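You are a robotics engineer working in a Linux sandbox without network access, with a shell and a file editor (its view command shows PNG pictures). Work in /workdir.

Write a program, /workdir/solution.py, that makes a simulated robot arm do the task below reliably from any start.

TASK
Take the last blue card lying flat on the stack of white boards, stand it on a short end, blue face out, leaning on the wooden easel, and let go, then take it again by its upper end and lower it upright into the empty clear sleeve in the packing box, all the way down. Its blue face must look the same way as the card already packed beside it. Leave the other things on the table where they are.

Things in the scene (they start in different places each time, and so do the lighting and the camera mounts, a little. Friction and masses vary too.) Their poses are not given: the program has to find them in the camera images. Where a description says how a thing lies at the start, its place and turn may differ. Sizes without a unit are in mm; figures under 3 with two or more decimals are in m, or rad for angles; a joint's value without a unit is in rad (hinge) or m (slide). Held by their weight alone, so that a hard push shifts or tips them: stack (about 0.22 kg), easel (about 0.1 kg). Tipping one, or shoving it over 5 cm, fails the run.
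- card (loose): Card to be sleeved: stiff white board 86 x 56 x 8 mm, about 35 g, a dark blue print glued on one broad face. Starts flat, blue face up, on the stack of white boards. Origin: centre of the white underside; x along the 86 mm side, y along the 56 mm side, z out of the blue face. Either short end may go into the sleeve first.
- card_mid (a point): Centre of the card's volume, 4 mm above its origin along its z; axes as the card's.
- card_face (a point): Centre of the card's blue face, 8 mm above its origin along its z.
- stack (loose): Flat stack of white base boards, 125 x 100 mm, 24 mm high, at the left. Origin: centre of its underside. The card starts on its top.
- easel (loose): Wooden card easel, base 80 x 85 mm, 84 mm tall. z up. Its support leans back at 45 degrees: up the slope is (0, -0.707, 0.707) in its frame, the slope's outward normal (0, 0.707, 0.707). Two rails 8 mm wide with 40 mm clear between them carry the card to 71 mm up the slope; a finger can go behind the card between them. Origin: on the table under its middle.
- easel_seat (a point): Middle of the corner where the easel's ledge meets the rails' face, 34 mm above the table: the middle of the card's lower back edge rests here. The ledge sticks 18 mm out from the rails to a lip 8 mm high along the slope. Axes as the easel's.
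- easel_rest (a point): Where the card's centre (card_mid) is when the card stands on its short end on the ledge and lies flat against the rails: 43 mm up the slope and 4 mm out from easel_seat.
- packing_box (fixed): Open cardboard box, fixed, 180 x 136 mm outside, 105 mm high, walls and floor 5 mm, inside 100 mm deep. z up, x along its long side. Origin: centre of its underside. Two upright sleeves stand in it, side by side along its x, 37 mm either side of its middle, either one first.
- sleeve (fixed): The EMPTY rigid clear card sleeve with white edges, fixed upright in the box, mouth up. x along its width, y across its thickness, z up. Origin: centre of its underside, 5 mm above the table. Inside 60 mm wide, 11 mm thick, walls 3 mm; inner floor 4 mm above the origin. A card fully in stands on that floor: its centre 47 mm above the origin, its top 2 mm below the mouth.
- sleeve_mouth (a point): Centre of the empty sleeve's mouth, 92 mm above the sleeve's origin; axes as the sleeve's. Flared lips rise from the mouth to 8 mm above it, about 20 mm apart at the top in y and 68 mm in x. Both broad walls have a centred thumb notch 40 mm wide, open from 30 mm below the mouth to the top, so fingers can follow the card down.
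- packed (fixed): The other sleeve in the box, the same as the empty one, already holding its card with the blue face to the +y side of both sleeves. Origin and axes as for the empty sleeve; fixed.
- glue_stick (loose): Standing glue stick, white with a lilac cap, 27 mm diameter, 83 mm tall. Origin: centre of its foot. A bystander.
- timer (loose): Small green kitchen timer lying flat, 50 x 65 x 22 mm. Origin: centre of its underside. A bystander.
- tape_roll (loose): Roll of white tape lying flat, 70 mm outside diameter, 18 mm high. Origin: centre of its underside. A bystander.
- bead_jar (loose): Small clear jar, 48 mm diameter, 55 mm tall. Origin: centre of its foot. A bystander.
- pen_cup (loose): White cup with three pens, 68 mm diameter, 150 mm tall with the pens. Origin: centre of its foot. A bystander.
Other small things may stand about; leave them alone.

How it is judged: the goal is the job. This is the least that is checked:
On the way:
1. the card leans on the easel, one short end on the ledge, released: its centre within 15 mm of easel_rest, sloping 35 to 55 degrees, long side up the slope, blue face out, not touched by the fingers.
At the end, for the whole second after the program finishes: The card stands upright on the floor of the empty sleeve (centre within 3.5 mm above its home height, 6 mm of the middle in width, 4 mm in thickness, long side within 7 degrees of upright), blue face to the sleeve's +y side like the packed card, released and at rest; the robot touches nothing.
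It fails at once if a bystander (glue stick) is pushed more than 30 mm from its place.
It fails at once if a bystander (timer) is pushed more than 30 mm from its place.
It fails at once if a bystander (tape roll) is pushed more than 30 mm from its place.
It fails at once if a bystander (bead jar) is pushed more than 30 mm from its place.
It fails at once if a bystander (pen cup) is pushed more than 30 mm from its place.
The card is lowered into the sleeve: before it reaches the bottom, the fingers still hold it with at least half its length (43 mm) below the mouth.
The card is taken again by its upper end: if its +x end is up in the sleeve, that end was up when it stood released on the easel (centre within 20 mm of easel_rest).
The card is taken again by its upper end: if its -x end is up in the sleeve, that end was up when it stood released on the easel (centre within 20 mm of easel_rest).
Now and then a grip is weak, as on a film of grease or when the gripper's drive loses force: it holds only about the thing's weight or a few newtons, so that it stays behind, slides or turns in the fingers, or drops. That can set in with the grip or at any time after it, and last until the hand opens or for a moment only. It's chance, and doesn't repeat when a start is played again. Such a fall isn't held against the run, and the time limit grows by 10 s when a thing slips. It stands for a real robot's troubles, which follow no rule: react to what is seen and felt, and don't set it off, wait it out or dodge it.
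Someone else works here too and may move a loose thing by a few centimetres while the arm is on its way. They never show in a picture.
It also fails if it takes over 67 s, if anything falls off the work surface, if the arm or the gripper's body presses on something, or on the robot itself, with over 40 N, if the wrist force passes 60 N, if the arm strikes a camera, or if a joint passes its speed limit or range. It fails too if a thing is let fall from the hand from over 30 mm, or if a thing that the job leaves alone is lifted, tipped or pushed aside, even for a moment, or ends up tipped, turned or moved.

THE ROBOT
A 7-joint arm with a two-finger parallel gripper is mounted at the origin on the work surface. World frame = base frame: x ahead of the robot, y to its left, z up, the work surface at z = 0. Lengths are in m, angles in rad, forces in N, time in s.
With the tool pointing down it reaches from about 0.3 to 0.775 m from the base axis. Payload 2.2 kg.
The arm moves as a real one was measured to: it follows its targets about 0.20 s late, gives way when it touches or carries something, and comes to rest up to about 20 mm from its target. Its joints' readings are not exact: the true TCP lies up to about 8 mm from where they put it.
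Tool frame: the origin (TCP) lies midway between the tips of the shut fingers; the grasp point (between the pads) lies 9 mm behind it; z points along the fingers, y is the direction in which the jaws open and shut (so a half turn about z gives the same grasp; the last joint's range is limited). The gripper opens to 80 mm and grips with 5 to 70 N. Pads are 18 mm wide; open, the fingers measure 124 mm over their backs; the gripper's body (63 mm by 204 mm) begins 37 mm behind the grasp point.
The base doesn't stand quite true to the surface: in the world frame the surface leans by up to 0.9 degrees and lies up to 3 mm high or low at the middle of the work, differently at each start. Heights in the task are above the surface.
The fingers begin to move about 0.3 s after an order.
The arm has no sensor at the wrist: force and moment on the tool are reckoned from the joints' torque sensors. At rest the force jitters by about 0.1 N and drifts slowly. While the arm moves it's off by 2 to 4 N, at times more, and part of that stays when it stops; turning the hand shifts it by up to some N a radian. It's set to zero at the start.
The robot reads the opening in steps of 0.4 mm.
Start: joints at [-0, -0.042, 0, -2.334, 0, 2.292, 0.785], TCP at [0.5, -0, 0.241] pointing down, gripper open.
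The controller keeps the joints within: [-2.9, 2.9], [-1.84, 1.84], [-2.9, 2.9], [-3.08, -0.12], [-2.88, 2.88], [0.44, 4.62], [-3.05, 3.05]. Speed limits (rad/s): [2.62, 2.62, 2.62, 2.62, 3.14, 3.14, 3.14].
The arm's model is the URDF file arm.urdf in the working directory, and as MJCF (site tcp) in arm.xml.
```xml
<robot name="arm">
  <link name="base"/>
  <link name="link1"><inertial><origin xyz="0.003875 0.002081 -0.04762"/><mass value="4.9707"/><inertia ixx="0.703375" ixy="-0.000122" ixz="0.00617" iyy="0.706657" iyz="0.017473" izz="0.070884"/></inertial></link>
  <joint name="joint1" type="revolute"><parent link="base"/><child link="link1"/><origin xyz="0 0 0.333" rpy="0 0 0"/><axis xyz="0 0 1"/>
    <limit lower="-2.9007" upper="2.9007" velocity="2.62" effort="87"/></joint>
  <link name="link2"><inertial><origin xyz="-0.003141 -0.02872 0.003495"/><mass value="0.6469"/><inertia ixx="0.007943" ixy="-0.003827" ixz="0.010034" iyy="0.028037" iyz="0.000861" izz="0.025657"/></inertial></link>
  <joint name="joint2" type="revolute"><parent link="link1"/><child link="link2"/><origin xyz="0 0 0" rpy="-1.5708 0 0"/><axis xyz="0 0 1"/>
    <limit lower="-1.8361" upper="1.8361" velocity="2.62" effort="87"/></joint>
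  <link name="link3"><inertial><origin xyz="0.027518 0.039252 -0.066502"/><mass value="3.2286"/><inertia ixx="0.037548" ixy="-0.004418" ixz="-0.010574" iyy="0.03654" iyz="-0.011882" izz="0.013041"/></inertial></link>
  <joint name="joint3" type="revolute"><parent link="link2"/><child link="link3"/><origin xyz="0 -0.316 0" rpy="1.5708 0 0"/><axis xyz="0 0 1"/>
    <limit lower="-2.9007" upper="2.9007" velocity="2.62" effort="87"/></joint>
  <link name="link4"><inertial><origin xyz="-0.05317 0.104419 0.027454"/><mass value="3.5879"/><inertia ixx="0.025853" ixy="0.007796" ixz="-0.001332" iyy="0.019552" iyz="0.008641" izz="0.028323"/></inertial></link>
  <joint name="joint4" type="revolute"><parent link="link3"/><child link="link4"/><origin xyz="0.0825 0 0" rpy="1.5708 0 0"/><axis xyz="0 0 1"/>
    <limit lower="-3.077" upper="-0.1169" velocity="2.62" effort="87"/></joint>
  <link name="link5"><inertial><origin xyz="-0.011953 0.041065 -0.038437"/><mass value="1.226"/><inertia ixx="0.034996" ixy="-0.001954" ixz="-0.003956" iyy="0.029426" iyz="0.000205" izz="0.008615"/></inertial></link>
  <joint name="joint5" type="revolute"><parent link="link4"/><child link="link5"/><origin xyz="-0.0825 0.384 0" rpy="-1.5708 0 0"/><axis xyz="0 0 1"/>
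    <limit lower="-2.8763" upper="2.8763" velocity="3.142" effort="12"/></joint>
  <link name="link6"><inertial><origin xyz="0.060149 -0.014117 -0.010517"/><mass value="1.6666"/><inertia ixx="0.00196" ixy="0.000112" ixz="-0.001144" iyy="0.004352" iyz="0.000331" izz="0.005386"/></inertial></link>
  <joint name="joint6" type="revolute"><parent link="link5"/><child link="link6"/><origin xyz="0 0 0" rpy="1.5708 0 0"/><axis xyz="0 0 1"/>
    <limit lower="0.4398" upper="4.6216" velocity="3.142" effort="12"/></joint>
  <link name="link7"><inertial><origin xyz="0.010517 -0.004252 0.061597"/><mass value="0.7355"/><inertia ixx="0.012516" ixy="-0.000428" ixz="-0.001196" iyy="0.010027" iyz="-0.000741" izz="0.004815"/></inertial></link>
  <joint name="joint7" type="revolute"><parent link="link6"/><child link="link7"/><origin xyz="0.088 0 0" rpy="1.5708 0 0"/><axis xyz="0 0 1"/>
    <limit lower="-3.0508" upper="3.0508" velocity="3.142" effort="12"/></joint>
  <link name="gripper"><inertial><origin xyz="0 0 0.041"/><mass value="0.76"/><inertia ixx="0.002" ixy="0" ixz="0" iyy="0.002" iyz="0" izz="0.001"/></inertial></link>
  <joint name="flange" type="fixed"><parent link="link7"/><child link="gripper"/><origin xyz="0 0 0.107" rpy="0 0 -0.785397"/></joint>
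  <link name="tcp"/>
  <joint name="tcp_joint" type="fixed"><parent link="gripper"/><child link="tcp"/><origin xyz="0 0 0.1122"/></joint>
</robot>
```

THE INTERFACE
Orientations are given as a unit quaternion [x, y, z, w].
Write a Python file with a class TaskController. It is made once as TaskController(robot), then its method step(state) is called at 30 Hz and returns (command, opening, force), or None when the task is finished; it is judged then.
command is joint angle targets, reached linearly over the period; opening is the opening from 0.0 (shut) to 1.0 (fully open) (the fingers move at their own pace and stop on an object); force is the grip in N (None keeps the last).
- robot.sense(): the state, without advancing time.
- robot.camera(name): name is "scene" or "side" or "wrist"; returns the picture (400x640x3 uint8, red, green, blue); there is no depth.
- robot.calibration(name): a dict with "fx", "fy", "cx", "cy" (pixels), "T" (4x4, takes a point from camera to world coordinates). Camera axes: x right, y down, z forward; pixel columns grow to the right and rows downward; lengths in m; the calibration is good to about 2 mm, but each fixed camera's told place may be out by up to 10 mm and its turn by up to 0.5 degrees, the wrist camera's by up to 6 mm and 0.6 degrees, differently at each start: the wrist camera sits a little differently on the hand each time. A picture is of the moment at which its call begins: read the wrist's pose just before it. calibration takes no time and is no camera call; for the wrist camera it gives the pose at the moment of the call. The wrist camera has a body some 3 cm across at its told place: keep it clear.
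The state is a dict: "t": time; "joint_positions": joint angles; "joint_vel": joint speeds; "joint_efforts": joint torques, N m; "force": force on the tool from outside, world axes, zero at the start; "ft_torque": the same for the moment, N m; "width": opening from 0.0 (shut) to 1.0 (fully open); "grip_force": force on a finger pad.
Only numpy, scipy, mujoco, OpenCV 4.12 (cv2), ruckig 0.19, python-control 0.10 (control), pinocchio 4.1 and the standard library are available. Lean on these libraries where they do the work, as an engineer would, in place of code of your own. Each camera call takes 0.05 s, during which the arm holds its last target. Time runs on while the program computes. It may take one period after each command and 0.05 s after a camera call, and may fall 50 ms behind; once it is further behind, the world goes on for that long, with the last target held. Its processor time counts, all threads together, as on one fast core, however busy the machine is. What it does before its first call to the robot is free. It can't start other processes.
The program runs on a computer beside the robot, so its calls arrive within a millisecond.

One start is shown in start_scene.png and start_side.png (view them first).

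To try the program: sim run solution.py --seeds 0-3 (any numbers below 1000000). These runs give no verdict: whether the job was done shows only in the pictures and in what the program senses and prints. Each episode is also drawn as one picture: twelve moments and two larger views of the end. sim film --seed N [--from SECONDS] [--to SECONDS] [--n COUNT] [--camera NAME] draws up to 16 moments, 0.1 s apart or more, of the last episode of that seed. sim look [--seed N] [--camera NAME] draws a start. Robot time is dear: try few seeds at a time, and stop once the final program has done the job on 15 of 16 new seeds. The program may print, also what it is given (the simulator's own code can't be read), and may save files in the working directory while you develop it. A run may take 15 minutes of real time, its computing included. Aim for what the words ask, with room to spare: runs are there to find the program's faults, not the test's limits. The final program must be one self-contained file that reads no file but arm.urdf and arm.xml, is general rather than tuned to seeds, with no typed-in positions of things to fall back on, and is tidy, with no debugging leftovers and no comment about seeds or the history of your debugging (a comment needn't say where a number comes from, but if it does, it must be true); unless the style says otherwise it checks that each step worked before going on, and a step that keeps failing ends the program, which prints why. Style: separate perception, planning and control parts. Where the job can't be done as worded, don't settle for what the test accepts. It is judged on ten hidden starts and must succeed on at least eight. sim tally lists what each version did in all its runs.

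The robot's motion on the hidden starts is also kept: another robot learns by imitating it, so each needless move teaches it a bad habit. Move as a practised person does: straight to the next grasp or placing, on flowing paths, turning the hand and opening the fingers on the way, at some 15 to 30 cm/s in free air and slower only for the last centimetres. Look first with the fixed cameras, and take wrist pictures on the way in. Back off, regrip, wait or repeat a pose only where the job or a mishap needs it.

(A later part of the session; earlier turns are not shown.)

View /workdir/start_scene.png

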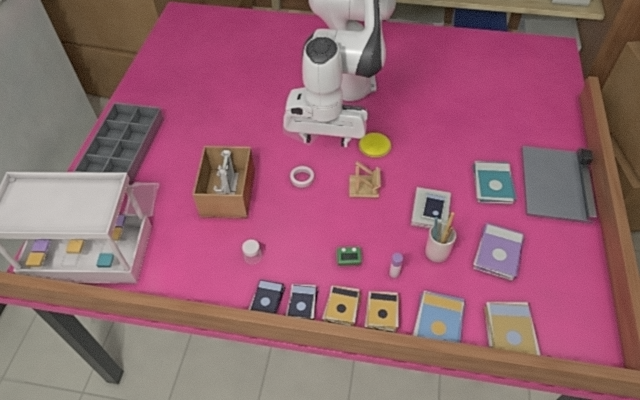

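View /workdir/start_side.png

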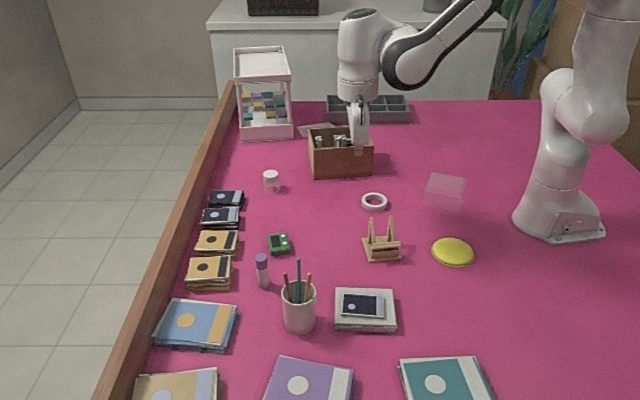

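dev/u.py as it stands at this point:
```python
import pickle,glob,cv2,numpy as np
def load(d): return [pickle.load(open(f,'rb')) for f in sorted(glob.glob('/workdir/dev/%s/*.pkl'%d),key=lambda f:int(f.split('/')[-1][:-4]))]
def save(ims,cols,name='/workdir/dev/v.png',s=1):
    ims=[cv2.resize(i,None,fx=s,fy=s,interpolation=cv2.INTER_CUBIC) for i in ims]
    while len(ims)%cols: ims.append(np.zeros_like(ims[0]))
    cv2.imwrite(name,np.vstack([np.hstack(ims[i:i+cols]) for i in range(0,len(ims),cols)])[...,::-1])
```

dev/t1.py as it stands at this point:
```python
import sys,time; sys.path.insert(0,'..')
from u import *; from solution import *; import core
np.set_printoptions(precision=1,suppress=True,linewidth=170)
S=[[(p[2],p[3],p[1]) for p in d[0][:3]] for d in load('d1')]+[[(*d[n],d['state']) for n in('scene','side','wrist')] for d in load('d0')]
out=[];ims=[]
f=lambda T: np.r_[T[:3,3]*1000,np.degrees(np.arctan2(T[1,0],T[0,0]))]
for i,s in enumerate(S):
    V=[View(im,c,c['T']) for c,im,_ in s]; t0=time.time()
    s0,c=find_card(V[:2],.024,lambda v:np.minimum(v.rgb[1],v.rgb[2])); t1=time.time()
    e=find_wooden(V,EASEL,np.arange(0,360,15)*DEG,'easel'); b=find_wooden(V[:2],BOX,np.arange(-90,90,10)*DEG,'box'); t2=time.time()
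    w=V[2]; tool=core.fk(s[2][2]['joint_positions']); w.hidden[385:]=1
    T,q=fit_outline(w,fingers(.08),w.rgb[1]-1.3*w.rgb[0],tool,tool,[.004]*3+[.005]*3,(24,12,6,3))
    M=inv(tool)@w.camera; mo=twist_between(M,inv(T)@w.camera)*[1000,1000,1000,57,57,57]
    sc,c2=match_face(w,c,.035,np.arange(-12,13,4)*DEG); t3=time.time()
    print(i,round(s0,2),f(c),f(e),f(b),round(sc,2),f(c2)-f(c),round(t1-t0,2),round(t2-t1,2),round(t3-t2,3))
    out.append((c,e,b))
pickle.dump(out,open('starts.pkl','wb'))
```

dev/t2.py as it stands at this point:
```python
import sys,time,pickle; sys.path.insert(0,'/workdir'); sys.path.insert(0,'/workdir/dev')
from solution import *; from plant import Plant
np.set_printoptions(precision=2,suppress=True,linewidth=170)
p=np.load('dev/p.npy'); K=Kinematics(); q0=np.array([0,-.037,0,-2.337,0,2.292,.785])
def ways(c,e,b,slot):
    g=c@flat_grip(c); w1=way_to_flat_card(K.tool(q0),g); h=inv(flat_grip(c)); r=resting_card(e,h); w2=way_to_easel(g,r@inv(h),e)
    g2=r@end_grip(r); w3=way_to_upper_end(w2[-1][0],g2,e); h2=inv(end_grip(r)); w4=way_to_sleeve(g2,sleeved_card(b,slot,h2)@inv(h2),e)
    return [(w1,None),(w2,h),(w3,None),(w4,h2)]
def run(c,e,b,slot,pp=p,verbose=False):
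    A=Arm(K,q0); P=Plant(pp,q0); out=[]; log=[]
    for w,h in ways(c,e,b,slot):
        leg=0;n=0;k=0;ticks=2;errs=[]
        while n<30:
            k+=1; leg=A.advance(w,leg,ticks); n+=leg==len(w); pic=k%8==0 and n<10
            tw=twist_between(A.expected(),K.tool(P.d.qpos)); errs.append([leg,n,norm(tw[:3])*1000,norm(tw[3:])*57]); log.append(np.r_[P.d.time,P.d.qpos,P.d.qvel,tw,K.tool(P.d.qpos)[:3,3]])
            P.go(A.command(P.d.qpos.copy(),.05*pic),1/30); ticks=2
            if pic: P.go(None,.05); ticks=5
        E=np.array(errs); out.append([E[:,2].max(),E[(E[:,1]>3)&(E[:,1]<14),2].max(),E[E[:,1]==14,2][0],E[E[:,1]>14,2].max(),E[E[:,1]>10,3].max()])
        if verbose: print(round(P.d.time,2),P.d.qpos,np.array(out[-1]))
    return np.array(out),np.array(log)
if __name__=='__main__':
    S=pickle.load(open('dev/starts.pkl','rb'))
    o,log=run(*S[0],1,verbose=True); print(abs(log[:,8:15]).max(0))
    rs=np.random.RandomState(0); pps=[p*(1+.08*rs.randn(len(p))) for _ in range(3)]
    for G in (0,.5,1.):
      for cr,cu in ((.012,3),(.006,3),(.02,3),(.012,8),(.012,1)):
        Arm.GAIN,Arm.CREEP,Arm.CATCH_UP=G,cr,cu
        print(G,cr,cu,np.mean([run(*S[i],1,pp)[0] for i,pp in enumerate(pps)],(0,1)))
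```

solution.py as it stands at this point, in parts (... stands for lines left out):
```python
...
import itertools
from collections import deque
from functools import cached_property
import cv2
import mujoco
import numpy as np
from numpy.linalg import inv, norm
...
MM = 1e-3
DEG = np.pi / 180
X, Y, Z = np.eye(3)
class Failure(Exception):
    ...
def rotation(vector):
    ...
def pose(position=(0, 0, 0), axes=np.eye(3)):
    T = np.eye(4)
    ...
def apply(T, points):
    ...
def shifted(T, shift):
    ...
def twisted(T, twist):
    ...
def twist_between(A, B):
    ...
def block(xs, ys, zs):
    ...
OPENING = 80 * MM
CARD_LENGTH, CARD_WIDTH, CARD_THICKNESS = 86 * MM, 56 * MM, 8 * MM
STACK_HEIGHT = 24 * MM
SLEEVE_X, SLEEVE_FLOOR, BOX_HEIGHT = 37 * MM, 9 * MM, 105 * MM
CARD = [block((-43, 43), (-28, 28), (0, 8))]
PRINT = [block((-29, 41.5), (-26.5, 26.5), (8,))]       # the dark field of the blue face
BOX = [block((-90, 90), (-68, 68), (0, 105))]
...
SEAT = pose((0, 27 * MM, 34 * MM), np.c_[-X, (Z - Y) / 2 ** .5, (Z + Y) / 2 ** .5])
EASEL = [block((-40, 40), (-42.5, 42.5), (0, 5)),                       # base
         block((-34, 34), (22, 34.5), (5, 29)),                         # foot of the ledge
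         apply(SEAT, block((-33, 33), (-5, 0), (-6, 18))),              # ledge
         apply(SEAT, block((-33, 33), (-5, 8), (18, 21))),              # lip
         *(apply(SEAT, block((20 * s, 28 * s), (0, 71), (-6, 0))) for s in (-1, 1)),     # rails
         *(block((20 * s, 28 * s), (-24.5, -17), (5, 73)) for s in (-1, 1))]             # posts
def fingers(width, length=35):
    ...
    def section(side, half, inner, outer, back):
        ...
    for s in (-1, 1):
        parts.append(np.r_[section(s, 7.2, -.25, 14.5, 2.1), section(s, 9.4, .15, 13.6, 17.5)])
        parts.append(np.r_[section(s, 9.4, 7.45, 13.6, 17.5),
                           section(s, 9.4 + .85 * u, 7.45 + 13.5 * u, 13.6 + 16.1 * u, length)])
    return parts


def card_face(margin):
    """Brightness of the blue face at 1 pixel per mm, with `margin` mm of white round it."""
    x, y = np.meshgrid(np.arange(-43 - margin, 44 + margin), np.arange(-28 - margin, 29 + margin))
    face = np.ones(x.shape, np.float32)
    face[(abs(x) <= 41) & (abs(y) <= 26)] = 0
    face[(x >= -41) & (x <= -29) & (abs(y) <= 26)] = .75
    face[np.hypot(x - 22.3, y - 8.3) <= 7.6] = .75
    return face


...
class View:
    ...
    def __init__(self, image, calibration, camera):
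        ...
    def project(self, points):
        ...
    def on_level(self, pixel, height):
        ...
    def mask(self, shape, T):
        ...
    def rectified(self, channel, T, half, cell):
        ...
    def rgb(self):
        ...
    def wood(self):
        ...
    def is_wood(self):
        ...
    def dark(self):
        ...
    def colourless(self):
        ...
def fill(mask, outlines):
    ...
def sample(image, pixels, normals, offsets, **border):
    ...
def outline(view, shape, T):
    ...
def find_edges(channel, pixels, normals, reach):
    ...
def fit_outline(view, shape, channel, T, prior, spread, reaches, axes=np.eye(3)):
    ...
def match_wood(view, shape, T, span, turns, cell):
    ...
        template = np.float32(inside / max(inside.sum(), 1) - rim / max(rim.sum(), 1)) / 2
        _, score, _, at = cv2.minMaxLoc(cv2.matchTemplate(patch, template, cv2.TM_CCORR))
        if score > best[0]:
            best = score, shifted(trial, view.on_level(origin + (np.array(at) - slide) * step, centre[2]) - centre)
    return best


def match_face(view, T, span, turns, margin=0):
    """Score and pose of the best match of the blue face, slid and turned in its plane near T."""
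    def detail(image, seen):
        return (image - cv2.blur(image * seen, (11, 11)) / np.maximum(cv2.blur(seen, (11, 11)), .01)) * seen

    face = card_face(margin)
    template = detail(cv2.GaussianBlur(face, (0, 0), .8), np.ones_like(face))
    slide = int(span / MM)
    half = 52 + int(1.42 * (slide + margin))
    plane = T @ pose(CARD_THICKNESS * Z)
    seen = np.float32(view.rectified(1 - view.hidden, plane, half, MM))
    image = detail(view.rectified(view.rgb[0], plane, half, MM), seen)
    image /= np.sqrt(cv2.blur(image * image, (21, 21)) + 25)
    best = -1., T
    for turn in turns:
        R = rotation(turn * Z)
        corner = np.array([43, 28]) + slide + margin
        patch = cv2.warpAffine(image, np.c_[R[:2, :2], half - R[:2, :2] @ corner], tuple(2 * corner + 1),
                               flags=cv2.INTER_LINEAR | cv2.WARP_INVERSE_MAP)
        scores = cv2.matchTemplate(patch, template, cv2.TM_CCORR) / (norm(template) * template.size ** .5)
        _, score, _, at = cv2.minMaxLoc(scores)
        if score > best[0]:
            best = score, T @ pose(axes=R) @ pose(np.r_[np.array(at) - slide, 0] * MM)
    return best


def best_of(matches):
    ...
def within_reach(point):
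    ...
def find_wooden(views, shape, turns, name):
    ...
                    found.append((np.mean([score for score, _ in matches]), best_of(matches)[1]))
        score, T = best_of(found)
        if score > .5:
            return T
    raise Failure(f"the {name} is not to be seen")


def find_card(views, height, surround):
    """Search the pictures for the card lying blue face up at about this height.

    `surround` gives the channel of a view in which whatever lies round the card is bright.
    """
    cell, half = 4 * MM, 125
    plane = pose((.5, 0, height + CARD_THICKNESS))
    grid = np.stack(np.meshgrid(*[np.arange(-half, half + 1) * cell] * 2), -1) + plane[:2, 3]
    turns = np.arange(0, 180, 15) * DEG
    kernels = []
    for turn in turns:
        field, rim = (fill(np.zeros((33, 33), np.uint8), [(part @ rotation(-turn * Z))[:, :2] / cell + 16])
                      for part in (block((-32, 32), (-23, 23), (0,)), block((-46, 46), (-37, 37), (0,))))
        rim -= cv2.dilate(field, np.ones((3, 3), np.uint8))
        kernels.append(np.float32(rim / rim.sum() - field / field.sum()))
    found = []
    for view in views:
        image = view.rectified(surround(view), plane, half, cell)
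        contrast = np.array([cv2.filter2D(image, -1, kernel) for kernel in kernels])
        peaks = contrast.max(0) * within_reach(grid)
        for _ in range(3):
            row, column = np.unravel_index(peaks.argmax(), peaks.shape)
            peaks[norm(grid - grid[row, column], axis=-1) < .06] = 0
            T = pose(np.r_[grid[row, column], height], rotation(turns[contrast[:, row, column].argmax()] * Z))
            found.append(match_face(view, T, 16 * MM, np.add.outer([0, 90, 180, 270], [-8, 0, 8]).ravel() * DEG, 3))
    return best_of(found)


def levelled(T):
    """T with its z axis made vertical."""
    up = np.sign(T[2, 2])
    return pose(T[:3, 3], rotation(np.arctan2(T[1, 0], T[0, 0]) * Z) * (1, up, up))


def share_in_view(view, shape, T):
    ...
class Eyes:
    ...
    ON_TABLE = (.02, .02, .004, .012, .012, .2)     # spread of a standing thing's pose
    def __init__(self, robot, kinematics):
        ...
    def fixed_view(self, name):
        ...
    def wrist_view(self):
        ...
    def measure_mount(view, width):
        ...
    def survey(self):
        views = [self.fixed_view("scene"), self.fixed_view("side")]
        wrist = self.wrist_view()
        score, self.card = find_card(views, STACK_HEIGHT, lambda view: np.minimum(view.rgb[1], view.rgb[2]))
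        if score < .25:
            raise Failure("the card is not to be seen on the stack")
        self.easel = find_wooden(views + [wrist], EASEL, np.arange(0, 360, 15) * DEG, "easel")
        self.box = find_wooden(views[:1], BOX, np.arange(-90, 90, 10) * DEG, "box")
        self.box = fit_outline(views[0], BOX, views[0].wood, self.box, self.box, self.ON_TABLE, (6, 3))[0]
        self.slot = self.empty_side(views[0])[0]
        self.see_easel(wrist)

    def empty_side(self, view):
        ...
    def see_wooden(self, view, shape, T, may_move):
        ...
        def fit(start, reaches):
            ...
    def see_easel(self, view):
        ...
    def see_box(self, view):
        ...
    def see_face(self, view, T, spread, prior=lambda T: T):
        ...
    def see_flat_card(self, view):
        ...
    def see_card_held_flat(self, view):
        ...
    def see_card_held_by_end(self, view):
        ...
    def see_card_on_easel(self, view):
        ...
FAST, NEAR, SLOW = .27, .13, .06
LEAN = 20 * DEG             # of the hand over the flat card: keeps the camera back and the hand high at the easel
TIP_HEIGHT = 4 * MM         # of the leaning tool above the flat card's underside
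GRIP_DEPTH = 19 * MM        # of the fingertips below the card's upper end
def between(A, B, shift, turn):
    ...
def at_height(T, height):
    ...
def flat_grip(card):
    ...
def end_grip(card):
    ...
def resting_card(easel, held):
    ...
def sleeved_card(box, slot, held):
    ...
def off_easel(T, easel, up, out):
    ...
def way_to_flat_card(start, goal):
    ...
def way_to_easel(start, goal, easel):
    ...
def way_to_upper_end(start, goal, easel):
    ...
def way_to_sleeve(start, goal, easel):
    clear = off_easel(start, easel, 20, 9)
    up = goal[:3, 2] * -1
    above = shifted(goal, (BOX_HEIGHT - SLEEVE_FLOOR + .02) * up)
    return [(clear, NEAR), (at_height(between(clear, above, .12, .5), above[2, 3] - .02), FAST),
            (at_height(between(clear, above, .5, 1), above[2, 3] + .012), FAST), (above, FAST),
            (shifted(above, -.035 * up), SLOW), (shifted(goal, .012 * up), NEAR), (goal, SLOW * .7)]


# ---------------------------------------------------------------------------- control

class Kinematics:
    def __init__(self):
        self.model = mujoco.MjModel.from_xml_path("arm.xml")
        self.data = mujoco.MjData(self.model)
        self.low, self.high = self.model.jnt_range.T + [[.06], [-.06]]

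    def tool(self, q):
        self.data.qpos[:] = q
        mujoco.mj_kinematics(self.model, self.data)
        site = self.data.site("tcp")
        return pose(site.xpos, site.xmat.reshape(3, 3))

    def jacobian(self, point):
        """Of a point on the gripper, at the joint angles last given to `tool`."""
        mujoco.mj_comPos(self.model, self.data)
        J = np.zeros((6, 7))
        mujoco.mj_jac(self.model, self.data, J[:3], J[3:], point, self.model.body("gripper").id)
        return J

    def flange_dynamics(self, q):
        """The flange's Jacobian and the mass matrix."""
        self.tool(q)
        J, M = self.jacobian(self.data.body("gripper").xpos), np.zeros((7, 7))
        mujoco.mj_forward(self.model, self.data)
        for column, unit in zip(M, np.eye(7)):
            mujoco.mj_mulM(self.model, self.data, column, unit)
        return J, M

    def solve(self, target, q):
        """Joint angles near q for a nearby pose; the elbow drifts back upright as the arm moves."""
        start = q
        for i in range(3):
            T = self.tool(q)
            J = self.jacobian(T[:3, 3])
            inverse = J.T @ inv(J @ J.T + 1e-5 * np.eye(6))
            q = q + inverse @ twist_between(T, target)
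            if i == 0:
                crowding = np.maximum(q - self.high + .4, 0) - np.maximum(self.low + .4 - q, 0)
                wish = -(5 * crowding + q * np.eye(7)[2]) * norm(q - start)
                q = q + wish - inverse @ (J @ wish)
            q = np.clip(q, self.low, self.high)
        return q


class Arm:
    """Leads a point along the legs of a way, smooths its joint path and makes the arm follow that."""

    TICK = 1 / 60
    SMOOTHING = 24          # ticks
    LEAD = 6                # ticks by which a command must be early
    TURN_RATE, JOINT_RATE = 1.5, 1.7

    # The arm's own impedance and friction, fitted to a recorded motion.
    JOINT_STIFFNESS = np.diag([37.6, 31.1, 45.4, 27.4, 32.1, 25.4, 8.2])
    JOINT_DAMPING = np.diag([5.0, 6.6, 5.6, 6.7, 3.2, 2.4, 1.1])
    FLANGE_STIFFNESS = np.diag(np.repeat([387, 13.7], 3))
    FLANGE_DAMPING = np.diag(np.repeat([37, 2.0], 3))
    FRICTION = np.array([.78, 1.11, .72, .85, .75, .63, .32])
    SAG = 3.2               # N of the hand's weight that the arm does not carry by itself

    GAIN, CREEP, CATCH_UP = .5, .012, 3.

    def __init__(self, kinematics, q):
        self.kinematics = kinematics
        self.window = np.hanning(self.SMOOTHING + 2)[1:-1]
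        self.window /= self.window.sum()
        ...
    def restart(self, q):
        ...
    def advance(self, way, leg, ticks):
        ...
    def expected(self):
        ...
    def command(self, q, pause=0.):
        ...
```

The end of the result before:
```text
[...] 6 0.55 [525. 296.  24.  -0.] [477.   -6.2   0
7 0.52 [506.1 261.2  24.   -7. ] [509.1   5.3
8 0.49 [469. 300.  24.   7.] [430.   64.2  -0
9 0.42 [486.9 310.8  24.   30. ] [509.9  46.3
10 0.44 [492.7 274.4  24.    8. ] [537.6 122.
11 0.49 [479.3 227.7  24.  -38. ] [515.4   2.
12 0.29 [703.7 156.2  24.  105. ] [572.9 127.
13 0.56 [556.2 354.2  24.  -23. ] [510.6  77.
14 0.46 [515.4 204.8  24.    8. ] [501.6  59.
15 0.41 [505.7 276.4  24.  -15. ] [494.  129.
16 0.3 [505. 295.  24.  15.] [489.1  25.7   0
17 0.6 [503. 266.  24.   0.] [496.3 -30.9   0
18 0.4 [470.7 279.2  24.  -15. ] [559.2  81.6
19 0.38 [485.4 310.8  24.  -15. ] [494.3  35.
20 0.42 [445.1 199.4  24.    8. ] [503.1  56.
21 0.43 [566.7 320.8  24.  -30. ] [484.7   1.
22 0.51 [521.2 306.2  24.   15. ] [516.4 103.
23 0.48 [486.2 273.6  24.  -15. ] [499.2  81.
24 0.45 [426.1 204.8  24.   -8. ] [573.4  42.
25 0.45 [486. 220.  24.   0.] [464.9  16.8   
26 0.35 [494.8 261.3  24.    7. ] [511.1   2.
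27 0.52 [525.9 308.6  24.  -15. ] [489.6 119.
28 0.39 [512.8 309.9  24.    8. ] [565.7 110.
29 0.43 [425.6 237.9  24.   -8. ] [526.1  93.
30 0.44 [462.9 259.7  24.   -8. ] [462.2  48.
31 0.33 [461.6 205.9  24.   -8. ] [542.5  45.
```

```bash
cd /workdir; sed -i 's/GAIN, CREEP, CATCH_UP = .5, .012, 3./GAIN, CREEP, CATCH_UP = .5, .009, 5./' solution.py
cat > dev/t3.py <<'E'
from t2 import *
S=pickle.load(open('dev/starts.pkl','rb'))
hand=np.array([[x,y,z] for x in(-25,0,25) for y in np.linspace(-102,102,9) for z in(-46,-75,-105)]+[[84+a,b,-91+c] for a in(-15,15) for b in(-15,15) for c in(-15,15)])*MM
def dist(P,T,lo,hi):
    L=apply(inv(T),P); return norm(np.maximum(np.maximum(np.array(lo)*MM-L,L-np.array(hi)*MM),0),axis=1).min()*1000
for i,(c,e,b) in enumerate(S):
    if i==12: continue
    A=Arm(K,np.array([0,-.037,0,-2.337,0,2.292,.785])); row=[]; Q=[]; ends=[]
    for j,(w,h) in enumerate(ways(c,e,b,1-2*(i%2))):
        leg=0;n=0;db=de=dc=999
        while n<15:
            leg=A.advance(w,leg,2); n+=leg==len(w); Q.append(A.references[0]); T=A.expected(); P=apply(T,hand)
            db=min(db,dist(P,b,(-90,-68,0),(90,68,105))); de=min(de,dist(P,e,(-33,-28,0),(33,0,84)),dist(P,e,(-33,0,0),(33,47,56)))
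            if j==3 and leg<3: dc=min(dc,dist(apply(T@h,CARD[0]),b,(-90,-68,0),(90,68,105)))
        row+=[de] if j<2 else [db]; ends.append(Q[-1])
    Q=np.array(Q); print(i,np.array(row+[dc]).round(),'v',abs(np.diff(Q,axis=0)).max(0)*30,'pick',ends[0],len(Q)/30)
E
OMP_NUM_THREADS=1 PYTHONPATH=dev python dev/t3.py; cd dev; python -c "
from u import *
D=load('d0'); save([D[i-8][n][1] for i in(12,16,31) for n in('scene','side','wrist')],3,'a.png')"
```

View /workdir/dev/a.png

```text
Traceback (most recent call last):
  File "/workdir/dev/t3.py", line 1, in <module>
    from t2 import *
  File "/workdir/dev/t2.py", line 2, in <module>
    from solution import *; from plant import Plant
    ^^^^^^^^^^^^^^^^^^^^^^
  File "/workdir/solution.py", line 14, in <module>
    import cv2
ModuleNotFoundError: No module named 'cv2'
```

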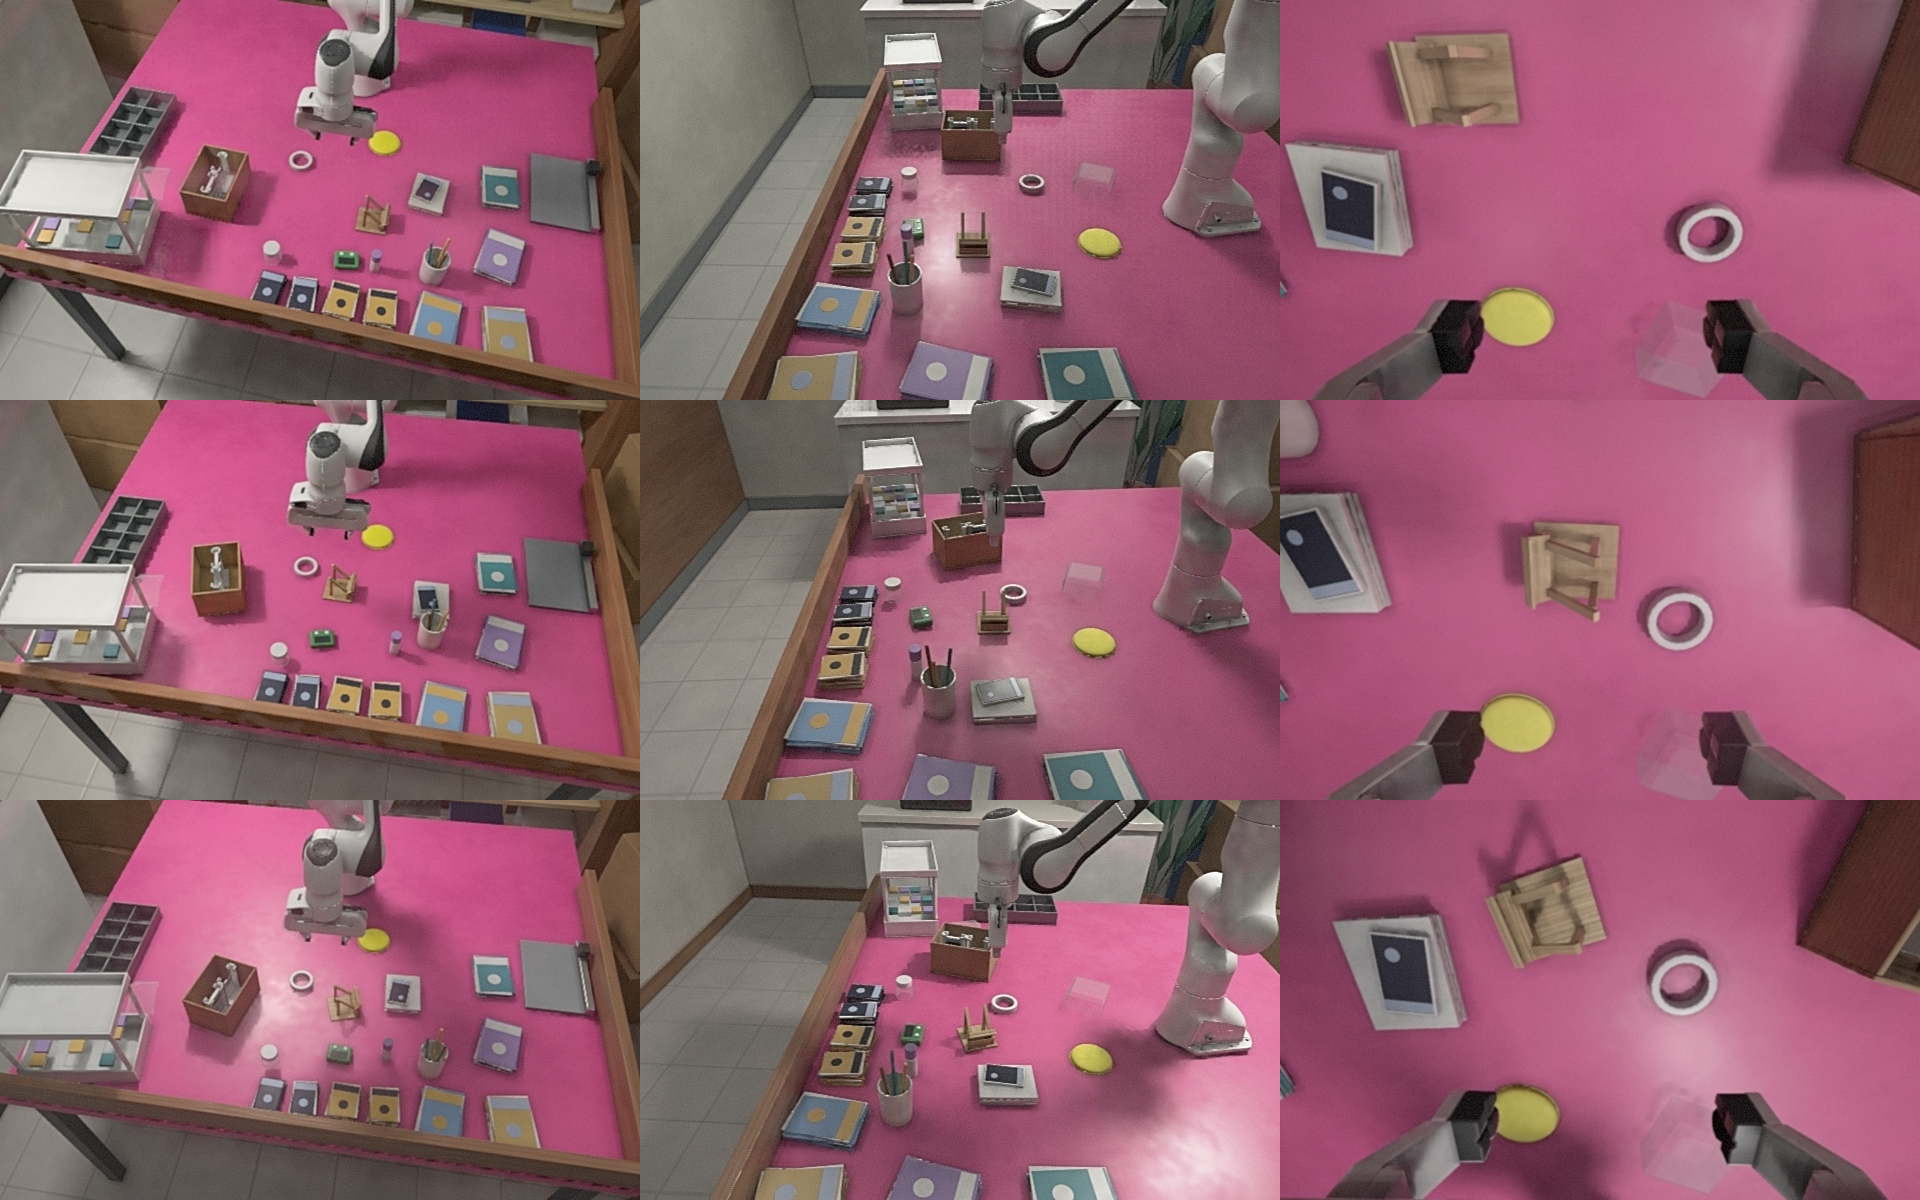

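```bash
cd /workdir; python - <<'E'
s=open('solution.py').read()
a=s.index('def find_card('); b=s.index('def levelled')
s=s[:a]+'''def find_card_on_stack(views):
    """Search the pictures for broad colourless patches, and those for the blue face."""
    cell, half = 5 * MM, 100
    plane = pose((.5, 0, STACK_HEIGHT))
    grid = np.stack(np.meshgrid(*[np.arange(-half, half + 1) * cell] * 2), -1) + plane[:2, 3]
    found = [(0., None)]
    for view in views:
        r, g, b = view.rgb
        plain = np.float32((abs(r - g) < .15 * r + 5) & (abs(g - b) < .3 * b)) * (1 - view.hidden)
        cover = cv2.GaussianBlur(view.rectified(plain, plane, half, cell), (0, 0), .03 / cell) * within_reach(grid)
        for _ in range(3):
            at = np.unravel_index(cover.argmax(), cover.shape)
            if cover[at] < .6:
                break
            cover[norm(grid - grid[at], axis=-1) < .08] = 0
            found.append(match_face(view, pose(np.r_[grid[at], STACK_HEIGHT]), .035, np.arange(0, 360, 10) * DEG))
    score, T = best_of(found)
    if score < .25:
        raise Failure("the card is not to be seen on the stack")
    return T


'''+s[b:]
a=s.index('        score, self.card = find_card('); b=s.index('        self.easel = find_wooden')
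s=s[:a]+"        self.card = find_card_on_stack(views + [wrist])\n"+s[b:]
s=s.replace("def match_face(view, T, span, turns, margin=0):","def match_face(view, T, span, turns):").replace("card_face(margin)\n","card_face()\n").replace("(slide + margin))","slide)").replace(" + slide + margin"," + slide")
s=s.replace('def card_face(margin):','def card_face():').replace(", with `margin` mm of white round it","").replace("np.arange(-43 - margin, 44 + margin), np.arange(-28 - margin, 29 + margin)","np.arange(-43, 44), np.arange(-28, 29)")
open('solution.py','w').write(s)
E
cat > dev/t1.py <<'E'
import sys,time; sys.path.insert(0,'/workdir')
from u import *; from solution import *; import solution
np.set_printoptions(precision=0,suppress=True,linewidth=170)
S=[dict([(p[0],(p[2],p[3])) for p in d[0][:3]],state=d[0][2][1]) for d in load('d1')]+load('d0')
class R:
    def __init__(s,d): s.d=d
    def sense(s): return s.d['state']
    def camera(s,n): return s.d[n][1]
    def calibration(s,n): return s.d[n][0]
out=[]; ob=solution.best_of; sc=[]
def bo(m):
    if m[0][1] is None: sc.append(sorted([round(float(a[0]),2) for a in m])[::-1][:5])
    return ob(m)
solution.best_of=bo
f=lambda T: np.r_[T[:3,3]*1000,np.degrees(np.arctan2(T[1,0],T[0,0]))]
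for i,s in enumerate(S):
    E=Eyes(R(s),Kinematics()); t=time.time(); sc.clear(); E.survey(); t=time.time()-t
    print(i,f(E.card),sc[0],f(E.easel),sc[1][:3],round(E.note,2),f(E.box),sc[2][0],np.round(E.empty_side(E.fixed_view('scene')),2).tolist(),round(t,2))
    out.append((E.card,levelled(at_height(E.easel,0)),E.box))
pickle.dump(out,open('dev/starts.pkl','wb'))
E
export OMP_NUM_THREADS=1; python dev/t1.py; sed -i '/i==12/d' dev/t3.py; python dev/t3.py
```

```text
0 [553. 205.  24. -20.] [0.42, 0.39, 0.31, 0.19, 0.14] [480.  21.   4. -24.] [0.81, 0.76, 0.69] 0.99 [ 507. -338.    1.  -11.] 0.76 [-1.0, 0.59] 0.4
1 [528. 306.  24. -20.] [0.42, 0.3, 0.29, 0.19, 0.18] [482.  20.   2. -20.] [0.8, 0.77, 0.69] 1.0 [ 597. -269.   -1.    5.] 0.75 [1.0, 0.47] 0.4
2 [502. 342.  24.  10.] [0.55, 0.2, 0.17, 0.17, 0.16] [548. -18.   6.  -8.] [0.79, 0.74, 0.7] 0.99 [ 583. -240.   -1.   -1.] 0.81 [1.0, 0.49] 0.46
3 [394. 271.  24. -10.] [0.45, 0.34, 0.29, 0.19, 0.15] [570.  -2.   3.  -2.] [0.8, 0.73, 0.71] 0.82 [ 533. -287.   -1.   16.] 0.78 [-1.0, 0.23] 0.51
4 [561. 206.  24. -20.] [0.65, 0.44, 0.27, 0.26, 0.19] [521.  32.   6.   3.] [0.82, 0.72, 0.68] 0.97 [ 527. -255.    1.   -3.] 0.75 [1.0, 0.65] 0.45
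5 [541. 278.  24. -20.] [0.5, 0.37, 0.34, 0.31, 0.18] [444. 107.  -1.  -3.] [0.83, 0.74, 0.67] 0.99 [ 526. -232.    0.   12.] 0.81 [-1.0, 0.23] 0.39
6 [526. 297.  24.   0.] [0.6, 0.39, 0.25, 0.15, 0.15] [478.  -5.   5.  12.] [0.82, 0.71, 0.69] 1.0 [ 468. -307.    0.   11.] 0.83 [-1.0, 0.48] 0.39
7 [508. 254.  24.   0.] [0.48, 0.44, 0.33, 0.2, 0.18] [509.   3.   4.  -8.] [0.79, 0.75, 0.68] 0.98 [ 501. -245.   -0.    2.] 0.78 [-1.0, 0.43] 0.42
8 [470. 301.  24.  10.] [0.42, 0.29, 0.27, 0.21, 0.19] [429.  59.  -0.  -7.] [0.77, 0.76, 0.67] 1.0 [ 555. -359.   -1.   -1.] 0.8 [1.0, 0.63] 0.39
9 [487. 311.  24.  30.] [0.47, 0.3, 0.29, 0.19, 0.16] [510.  48.   3. -14.] [0.84, 0.72, 0.7] 0.94 [ 544. -310.   -0.   10.] 0.81 [1.0, 0.27] 0.39
10 [500. 261.  24.  10.] [0.67, 0.53, 0.26, 0.17, 0.17] [541. 117.   3.   1.] [0.84, 0.73, 0.7] 0.98 [ 546. -250.    0.   15.] 0.74 [-1.0, 0.2] 0.38
11 [479. 227.  24. -40.] [0.41, 0.29, 0.28, 0.22, 0.19] [520.   5.   2.  -9.] [0.8, 0.77, 0.68] 0.97 [ 588. -318.   -1.   11.] 0.83 [-1.0, 0.63] 0.38
12 [440. 261.  24. -20.] [0.4, 0.27, 0.18, 0.13, 0.12] [568. 124.   1.   2.] [0.82, 0.72, 0.69] 0.93 [ 574. -323.   -1.   -2.] 0.78 [-1.0, 0.68] 0.36
13 [557. 354.  24. -20.] [0.61, 0.35, 0.18, 0.16, 0.13] [512.  80.   3.  13.] [0.84, 0.71, 0.69] 0.99 [ 473. -299.   -1.   -3.] 0.75 [1.0, 0.49] 0.37
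14 [517. 195.  24.  10.] [0.56, 0.49, 0.35, 0.19, 0.16] [504.  62.   1.  -8.] [0.79, 0.77, 0.71] 0.97 [ 502. -248.   -1.    1.] 0.8 [1.0, 0.44] 0.37
15 [516. 262.  24. -20.] [0.44, 0.37, 0.3, 0.18, 0.18] [492. 121.  -1.  22.] [0.81, 0.8, 0.67] 0.99 [ 532. -244.   -1.   14.] 0.78 [-1.0, 0.35] 0.39
16 [503. 275.  24.  10.] [0.47, 0.32, 0.18, 0.14, 0.13] [493.  23.   5.  -2.] [0.83, 0.74, 0.68] 0.99 [ 545. -299.   -1.   17.] 0.79 [1.0, 0.41] 0.37
17 [503. 267.  24.   0.] [0.58, 0.56, 0.33, 0.2, 0.13] [493. -32.   4.  -5.] [0.78, 0.75, 0.69] 0.99 [ 531. -275.   -1.  -16.] 0.76 [-1.0, 0.73] 0.39
18 [478. 260.  24. -10.] [0.54, 0.42, 0.19, 0.18, 0.16] [559.  78.   4.  18.] [0.83, 0.75, 0.67] 0.98 [ 600. -252.   -1.  -17.] 0.79 [-1.0, 0.76] 0.39
19 [487. 310.  24. -10.] [0.35, 0.34, 0.2, 0.17, 0.16] [497.  33.   1. -12.] [0.82, 0.73, 0.68] 0.99 [ 545. -345.   -0.    5.] 0.75 [-1.0, 0.69] 0.38
20 [443. 192.  24.  10.] [0.47, 0.44, 0.34, 0.2, 0.19] [502.  54.   2. -12.] [0.83, 0.75, 0.7] 0.97 [ 578. -373.   -1.   11.] 0.79 [1.0, 0.55] 0.39
21 [573. 316.  24. -30.] [0.35, 0.18, 0.16, 0.13, 0.11] [485.  -1.   6.  -5.] [0.78, 0.74, 0.66] 1.0 [ 583. -346.    0.    7.] 0.76 [1.0, 0.5] 0.38
22 [516. 315.  24.  10.] [0.31, 0.26, 0.18, 0.17, 0.14] [519. 106.  -1. -11.] [0.81, 0.74, 0.7] 0.98 [ 541. -297.   -0.   10.] 0.79 [1.0, 0.43] 0.39
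23 [487. 274.  24. -10.] [0.46, 0.46, 0.3, 0.24, 0.18] [501.  79.   3.  -5.] [0.8, 0.77, 0.7] 0.93 [ 516. -321.   -1.   -4.] 0.78 [-1.0, 0.51] 0.39
24 [429. 207.  24. -10.] [0.61, 0.5, 0.34, 0.21, 0.19] [570.  36.   5.  -9.] [0.82, 0.74, 0.69] 0.9 [ 612. -310.   -1.    4.] 0.77 [1.0, 0.52] 0.39
25 [498. 209.  24.   0.] [0.66, 0.49, 0.36, 0.3, 0.21] [469.  11.   3.  16.] [0.81, 0.71, 0.64] 0.98 [ 551. -241.   -1.    1.] 0.82 [1.0, 0.6] 0.42
26 [495. 264.  24.   0.] [0.5, 0.5, 0.19, 0.19, 0.17] [514.  -1.   2.  -9.] [0.8, 0.75, 0.69] 1.0 [ 588. -235.   -1.   -8.] 0.78 [-1.0, 0.8] 0.4
27 [526. 309.  24. -20.] [0.45, 0.33, 0.22, 0.21, 0.18] [487. 122.   1.  -2.] [0.83, 0.73, 0.69] 0.97 [ 529. -267.   -1.   -4.] 0.74 [-1.0, 0.51] 0.4
28 [513. 310.  24.   0.] [0.4, 0.3, 0.26, 0.25, 0.21] [564. 109.   3.  21.] [0.82, 0.78, 0.66] 0.94 [ 547. -342.   -1.   -5.] 0.77 [1.0, 0.68] 0.41
29 [435. 214.  24. -10.] [0.36, 0.34, 0.19, 0.15, 0.12] [528.  92.   1.  14.] [0.82, 0.71, 0.69] 0.94 [ 574. -313.   -1.  -11.] 0.77 [1.0, 0.67] 0.38
30 [464. 260.  24. -10.] [0.47, 0.44, 0.36, 0.21, 0.17] [463.  46.  -1.  -0.] [0.82, 0.72, 0.7] 0.98 [ 582. -341.   -0.    9.] 0.81 [1.0, 0.62] 0.37
31 [464. 202.  24. -10.] [0.41, 0.37, 0.29, 0.18, 0.17] [537.  49.   4.  18.] [0.85, 0.74, 0.67] 0.96 [ 564. -288.   -0.  -13.] 0.72 [-1.0, 0.67] 0.37
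0 [ 47.  33.  93.  17. 181.] v [0.79 0.53 0.7  0.72 1.7  0.89 1.7 ] pick [ 0.53  0.59 -0.21 -2.16 -0.72  2.97  2.21] 10.933333333333334
1 [121.  33.  69.  17. 158.] v [0.71 0.53 0.51 0.67 1.69 0.69 1.7 ] pick [ 0.63  0.62 -0.11 -2.06 -0.73  2.83  2.36] 11.0
2 [146.  33.   0.   0. 109.] v [1.04 0.68 0.8  0.71 1.49 0.76 1.7 ] pick [ 0.73  0.62 -0.18 -2.15 -0.58  3.07  1.79] 10.9
3 [158.  33.  12.  17. 131.] v [0.51 0.77 0.38 0.58 1.39 0.81 1.7 ] pick [ 0.59  0.42 -0.07 -2.42 -1.37  2.94  2.84] 11.4
4 [ 36.  33.  30.  17. 158.] v [0.72 0.8  0.63 0.51 1.43 0.88 1.7 ] pick [ 0.52  0.61 -0.2  -2.14 -0.69  2.96  2.17] 10.7
5 [ 40.  33.  93.  17. 188.] v [0.7  0.74 0.55 0.46 1.68 0.73 1.7 ] pick [ 0.6   0.62 -0.14 -2.08 -0.71  2.87  2.3 ] 11.133333333333333
6 [128.  33.  40.  17. 156.] v [0.86 0.91 0.68 0.5  1.67 0.74 1.7 ] pick [ 0.66  0.62 -0.19 -2.15 -0.63  3.04  1.93] 10.933333333333334
7 [ 99.  33.   0.   8. 132.] v [1.03 0.82 0.9  0.31 1.62 0.85 1.7 ] pick [ 0.67  0.57 -0.27 -2.26 -0.72  3.13  1.97] 10.5
8 [ 89.  33. 162.  17. 215.] v [1.1  0.66 1.   0.96 1.65 0.84 1.7 ] pick [ 0.79  0.56 -0.29 -2.3  -0.73  3.17  1.9 ] 11.266666666666667
9 [ 98.  33. 108.  17. 191.] v [0.84 0.59 0.53 0.48 1.69 1.27 1.26] pick [ 0.59  0.57 -0.05 -2.3  -0.16  3.23  0.98] 10.866666666666667
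10 [ 16.  16. 100.  17. 185.] v [1.12 0.68 1.04 0.46 1.52 1.01 1.7 ] pick [ 0.69  0.56 -0.26 -2.31 -0.53  3.21  1.63] 10.766666666666667
11 [118.  33.  76.  17. 180.] v [0.52 0.66 0.33 0.6  1.57 0.83 1.7 ] pick [ 0.54  0.49 -0.09 -2.27 -0.88  2.78  2.78] 11.233333333333333
12 [101.  33. 189.  17. 231.] v [0.55 0.66 0.54 0.64 1.31 0.82 1.7 ] pick [ 0.59  0.46 -0.1  -2.34 -1.12  2.9   2.73] 11.666666666666666
13 [116.  33. 125.  17. 196.] v [0.63 0.95 0.43 0.57 1.51 0.68 1.7 ] pick [ 0.66  0.72 -0.08 -1.88 -0.6   2.74  2.28] 11.566666666666666
14 [  7.   7.  53.  17. 169.] v [1.09 0.68 0.97 0.47 1.66 1.22 1.68] pick [ 0.52  0.55 -0.2  -2.37 -0.32  3.26  1.31] 10.2
15 [ 18.  18. 106.  17. 192.] v [0.69 0.93 0.48 0.52 1.58 0.79 1.7 ] pick [ 0.6   0.57 -0.15 -2.17 -0.82  2.9   2.4 ] 11.333333333333334
16 [ 97.  33.  69.  17. 173.] v [1.14 0.68 0.97 0.71 1.51 0.89 1.7 ] pick [ 0.69  0.58 -0.24 -2.28 -0.53  3.18  1.65] 10.7
17 [133.  33.   0.   0. 113.] v [1.   0.86 0.83 0.39 1.67 0.82 1.7 ] pick [ 0.69  0.57 -0.26 -2.25 -0.75  3.11  2.01] 10.6
18 [ 69.  33.  69.  17. 155.] v [0.67 0.79 0.56 0.65 1.44 0.84 1.7 ] pick [ 0.64  0.52 -0.21 -2.28 -1.    3.01  2.42] 11.3
19 [116.  33. 125.  17. 205.] v [0.74 0.65 0.56 0.57 1.66 0.72 1.7 ] pick [ 0.68  0.57 -0.15 -2.18 -0.86  2.94  2.35] 11.266666666666667
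20 [ 25.  25. 181.  17. 227.] v [1.62 0.68 1.56 0.94 1.68 1.17 1.7 ] pick [ 0.84  0.51 -0.52 -2.55 -0.66  3.4   1.7 ] 10.933333333333334
21 [140.  33.  98.  17. 193.] v [0.63 0.71 0.42 0.72 1.48 0.61 1.7 ] pick [ 0.61  0.72 -0.09 -1.87 -0.59  2.69  2.38] 11.266666666666667
22 [ 50.  33. 148.  17. 214.] v [0.99 0.54 0.87 0.6  1.69 1.03 1.7 ] pick [ 0.69  0.62 -0.18 -2.17 -0.53  3.1   1.69] 11.066666666666666
23 [ 50.  33. 142.  17. 207.] v [0.71 0.76 0.62 0.43 1.59 0.8  1.7 ] pick [ 0.65  0.54 -0.19 -2.24 -0.93  2.99  2.36] 11.233333333333333
24 [129.  33.  92.  17. 188.] v [0.59 0.57 0.51 0.83 1.56 1.   1.7 ] pick [ 0.5   0.43 -0.15 -2.41 -1.49  3.03  2.8 ] 11.2
25 [ 45.  33.   3.  14. 136.] v [1.08 0.97 0.98 0.52 1.68 1.   1.7 ] pick [ 0.68  0.54 -0.36 -2.36 -0.75  3.21  1.94] 10.6
26 [112.  33.   0.   0. 111.] v [1.   0.67 0.87 0.82 1.62 0.84 1.7 ] pick [ 0.7   0.56 -0.28 -2.27 -0.79  3.12  2.06] 10.6
27 [ 48.  33. 128.  17. 206.] v [0.69 0.77 0.5  0.39 1.62 0.68 1.7 ] pick [ 0.64  0.62 -0.11 -2.06 -0.73  2.83  2.37] 11.333333333333334
28 [ 66.  33. 203.  17. 233.] v [0.79 0.86 0.68 0.58 1.4  0.72 1.7 ] pick [ 0.69  0.61 -0.19 -2.15 -0.68  3.03  2.  ] 11.566666666666666
29 [ 61.  33. 140.  17. 200.] v [0.49 0.87 0.43 0.58 1.46 0.98 1.7 ] pick [ 0.52  0.44 -0.17 -2.4  -1.44  3.03  2.76] 11.5
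30 [ 70.  33. 143.  17. 211.] v [0.64 0.66 0.54 0.97 1.52 0.84 1.7 ] pick [ 0.63  0.5  -0.19 -2.3  -1.08  3.01  2.5 ] 11.366666666666667
31 [ 47.  33.  81.  17. 169.] v [0.61 0.9  0.57 0.6  1.54 1.02 1.7 ] pick [ 0.58  0.48 -0.26 -2.36 -1.28  3.08  2.59] 11.133333333333333
```

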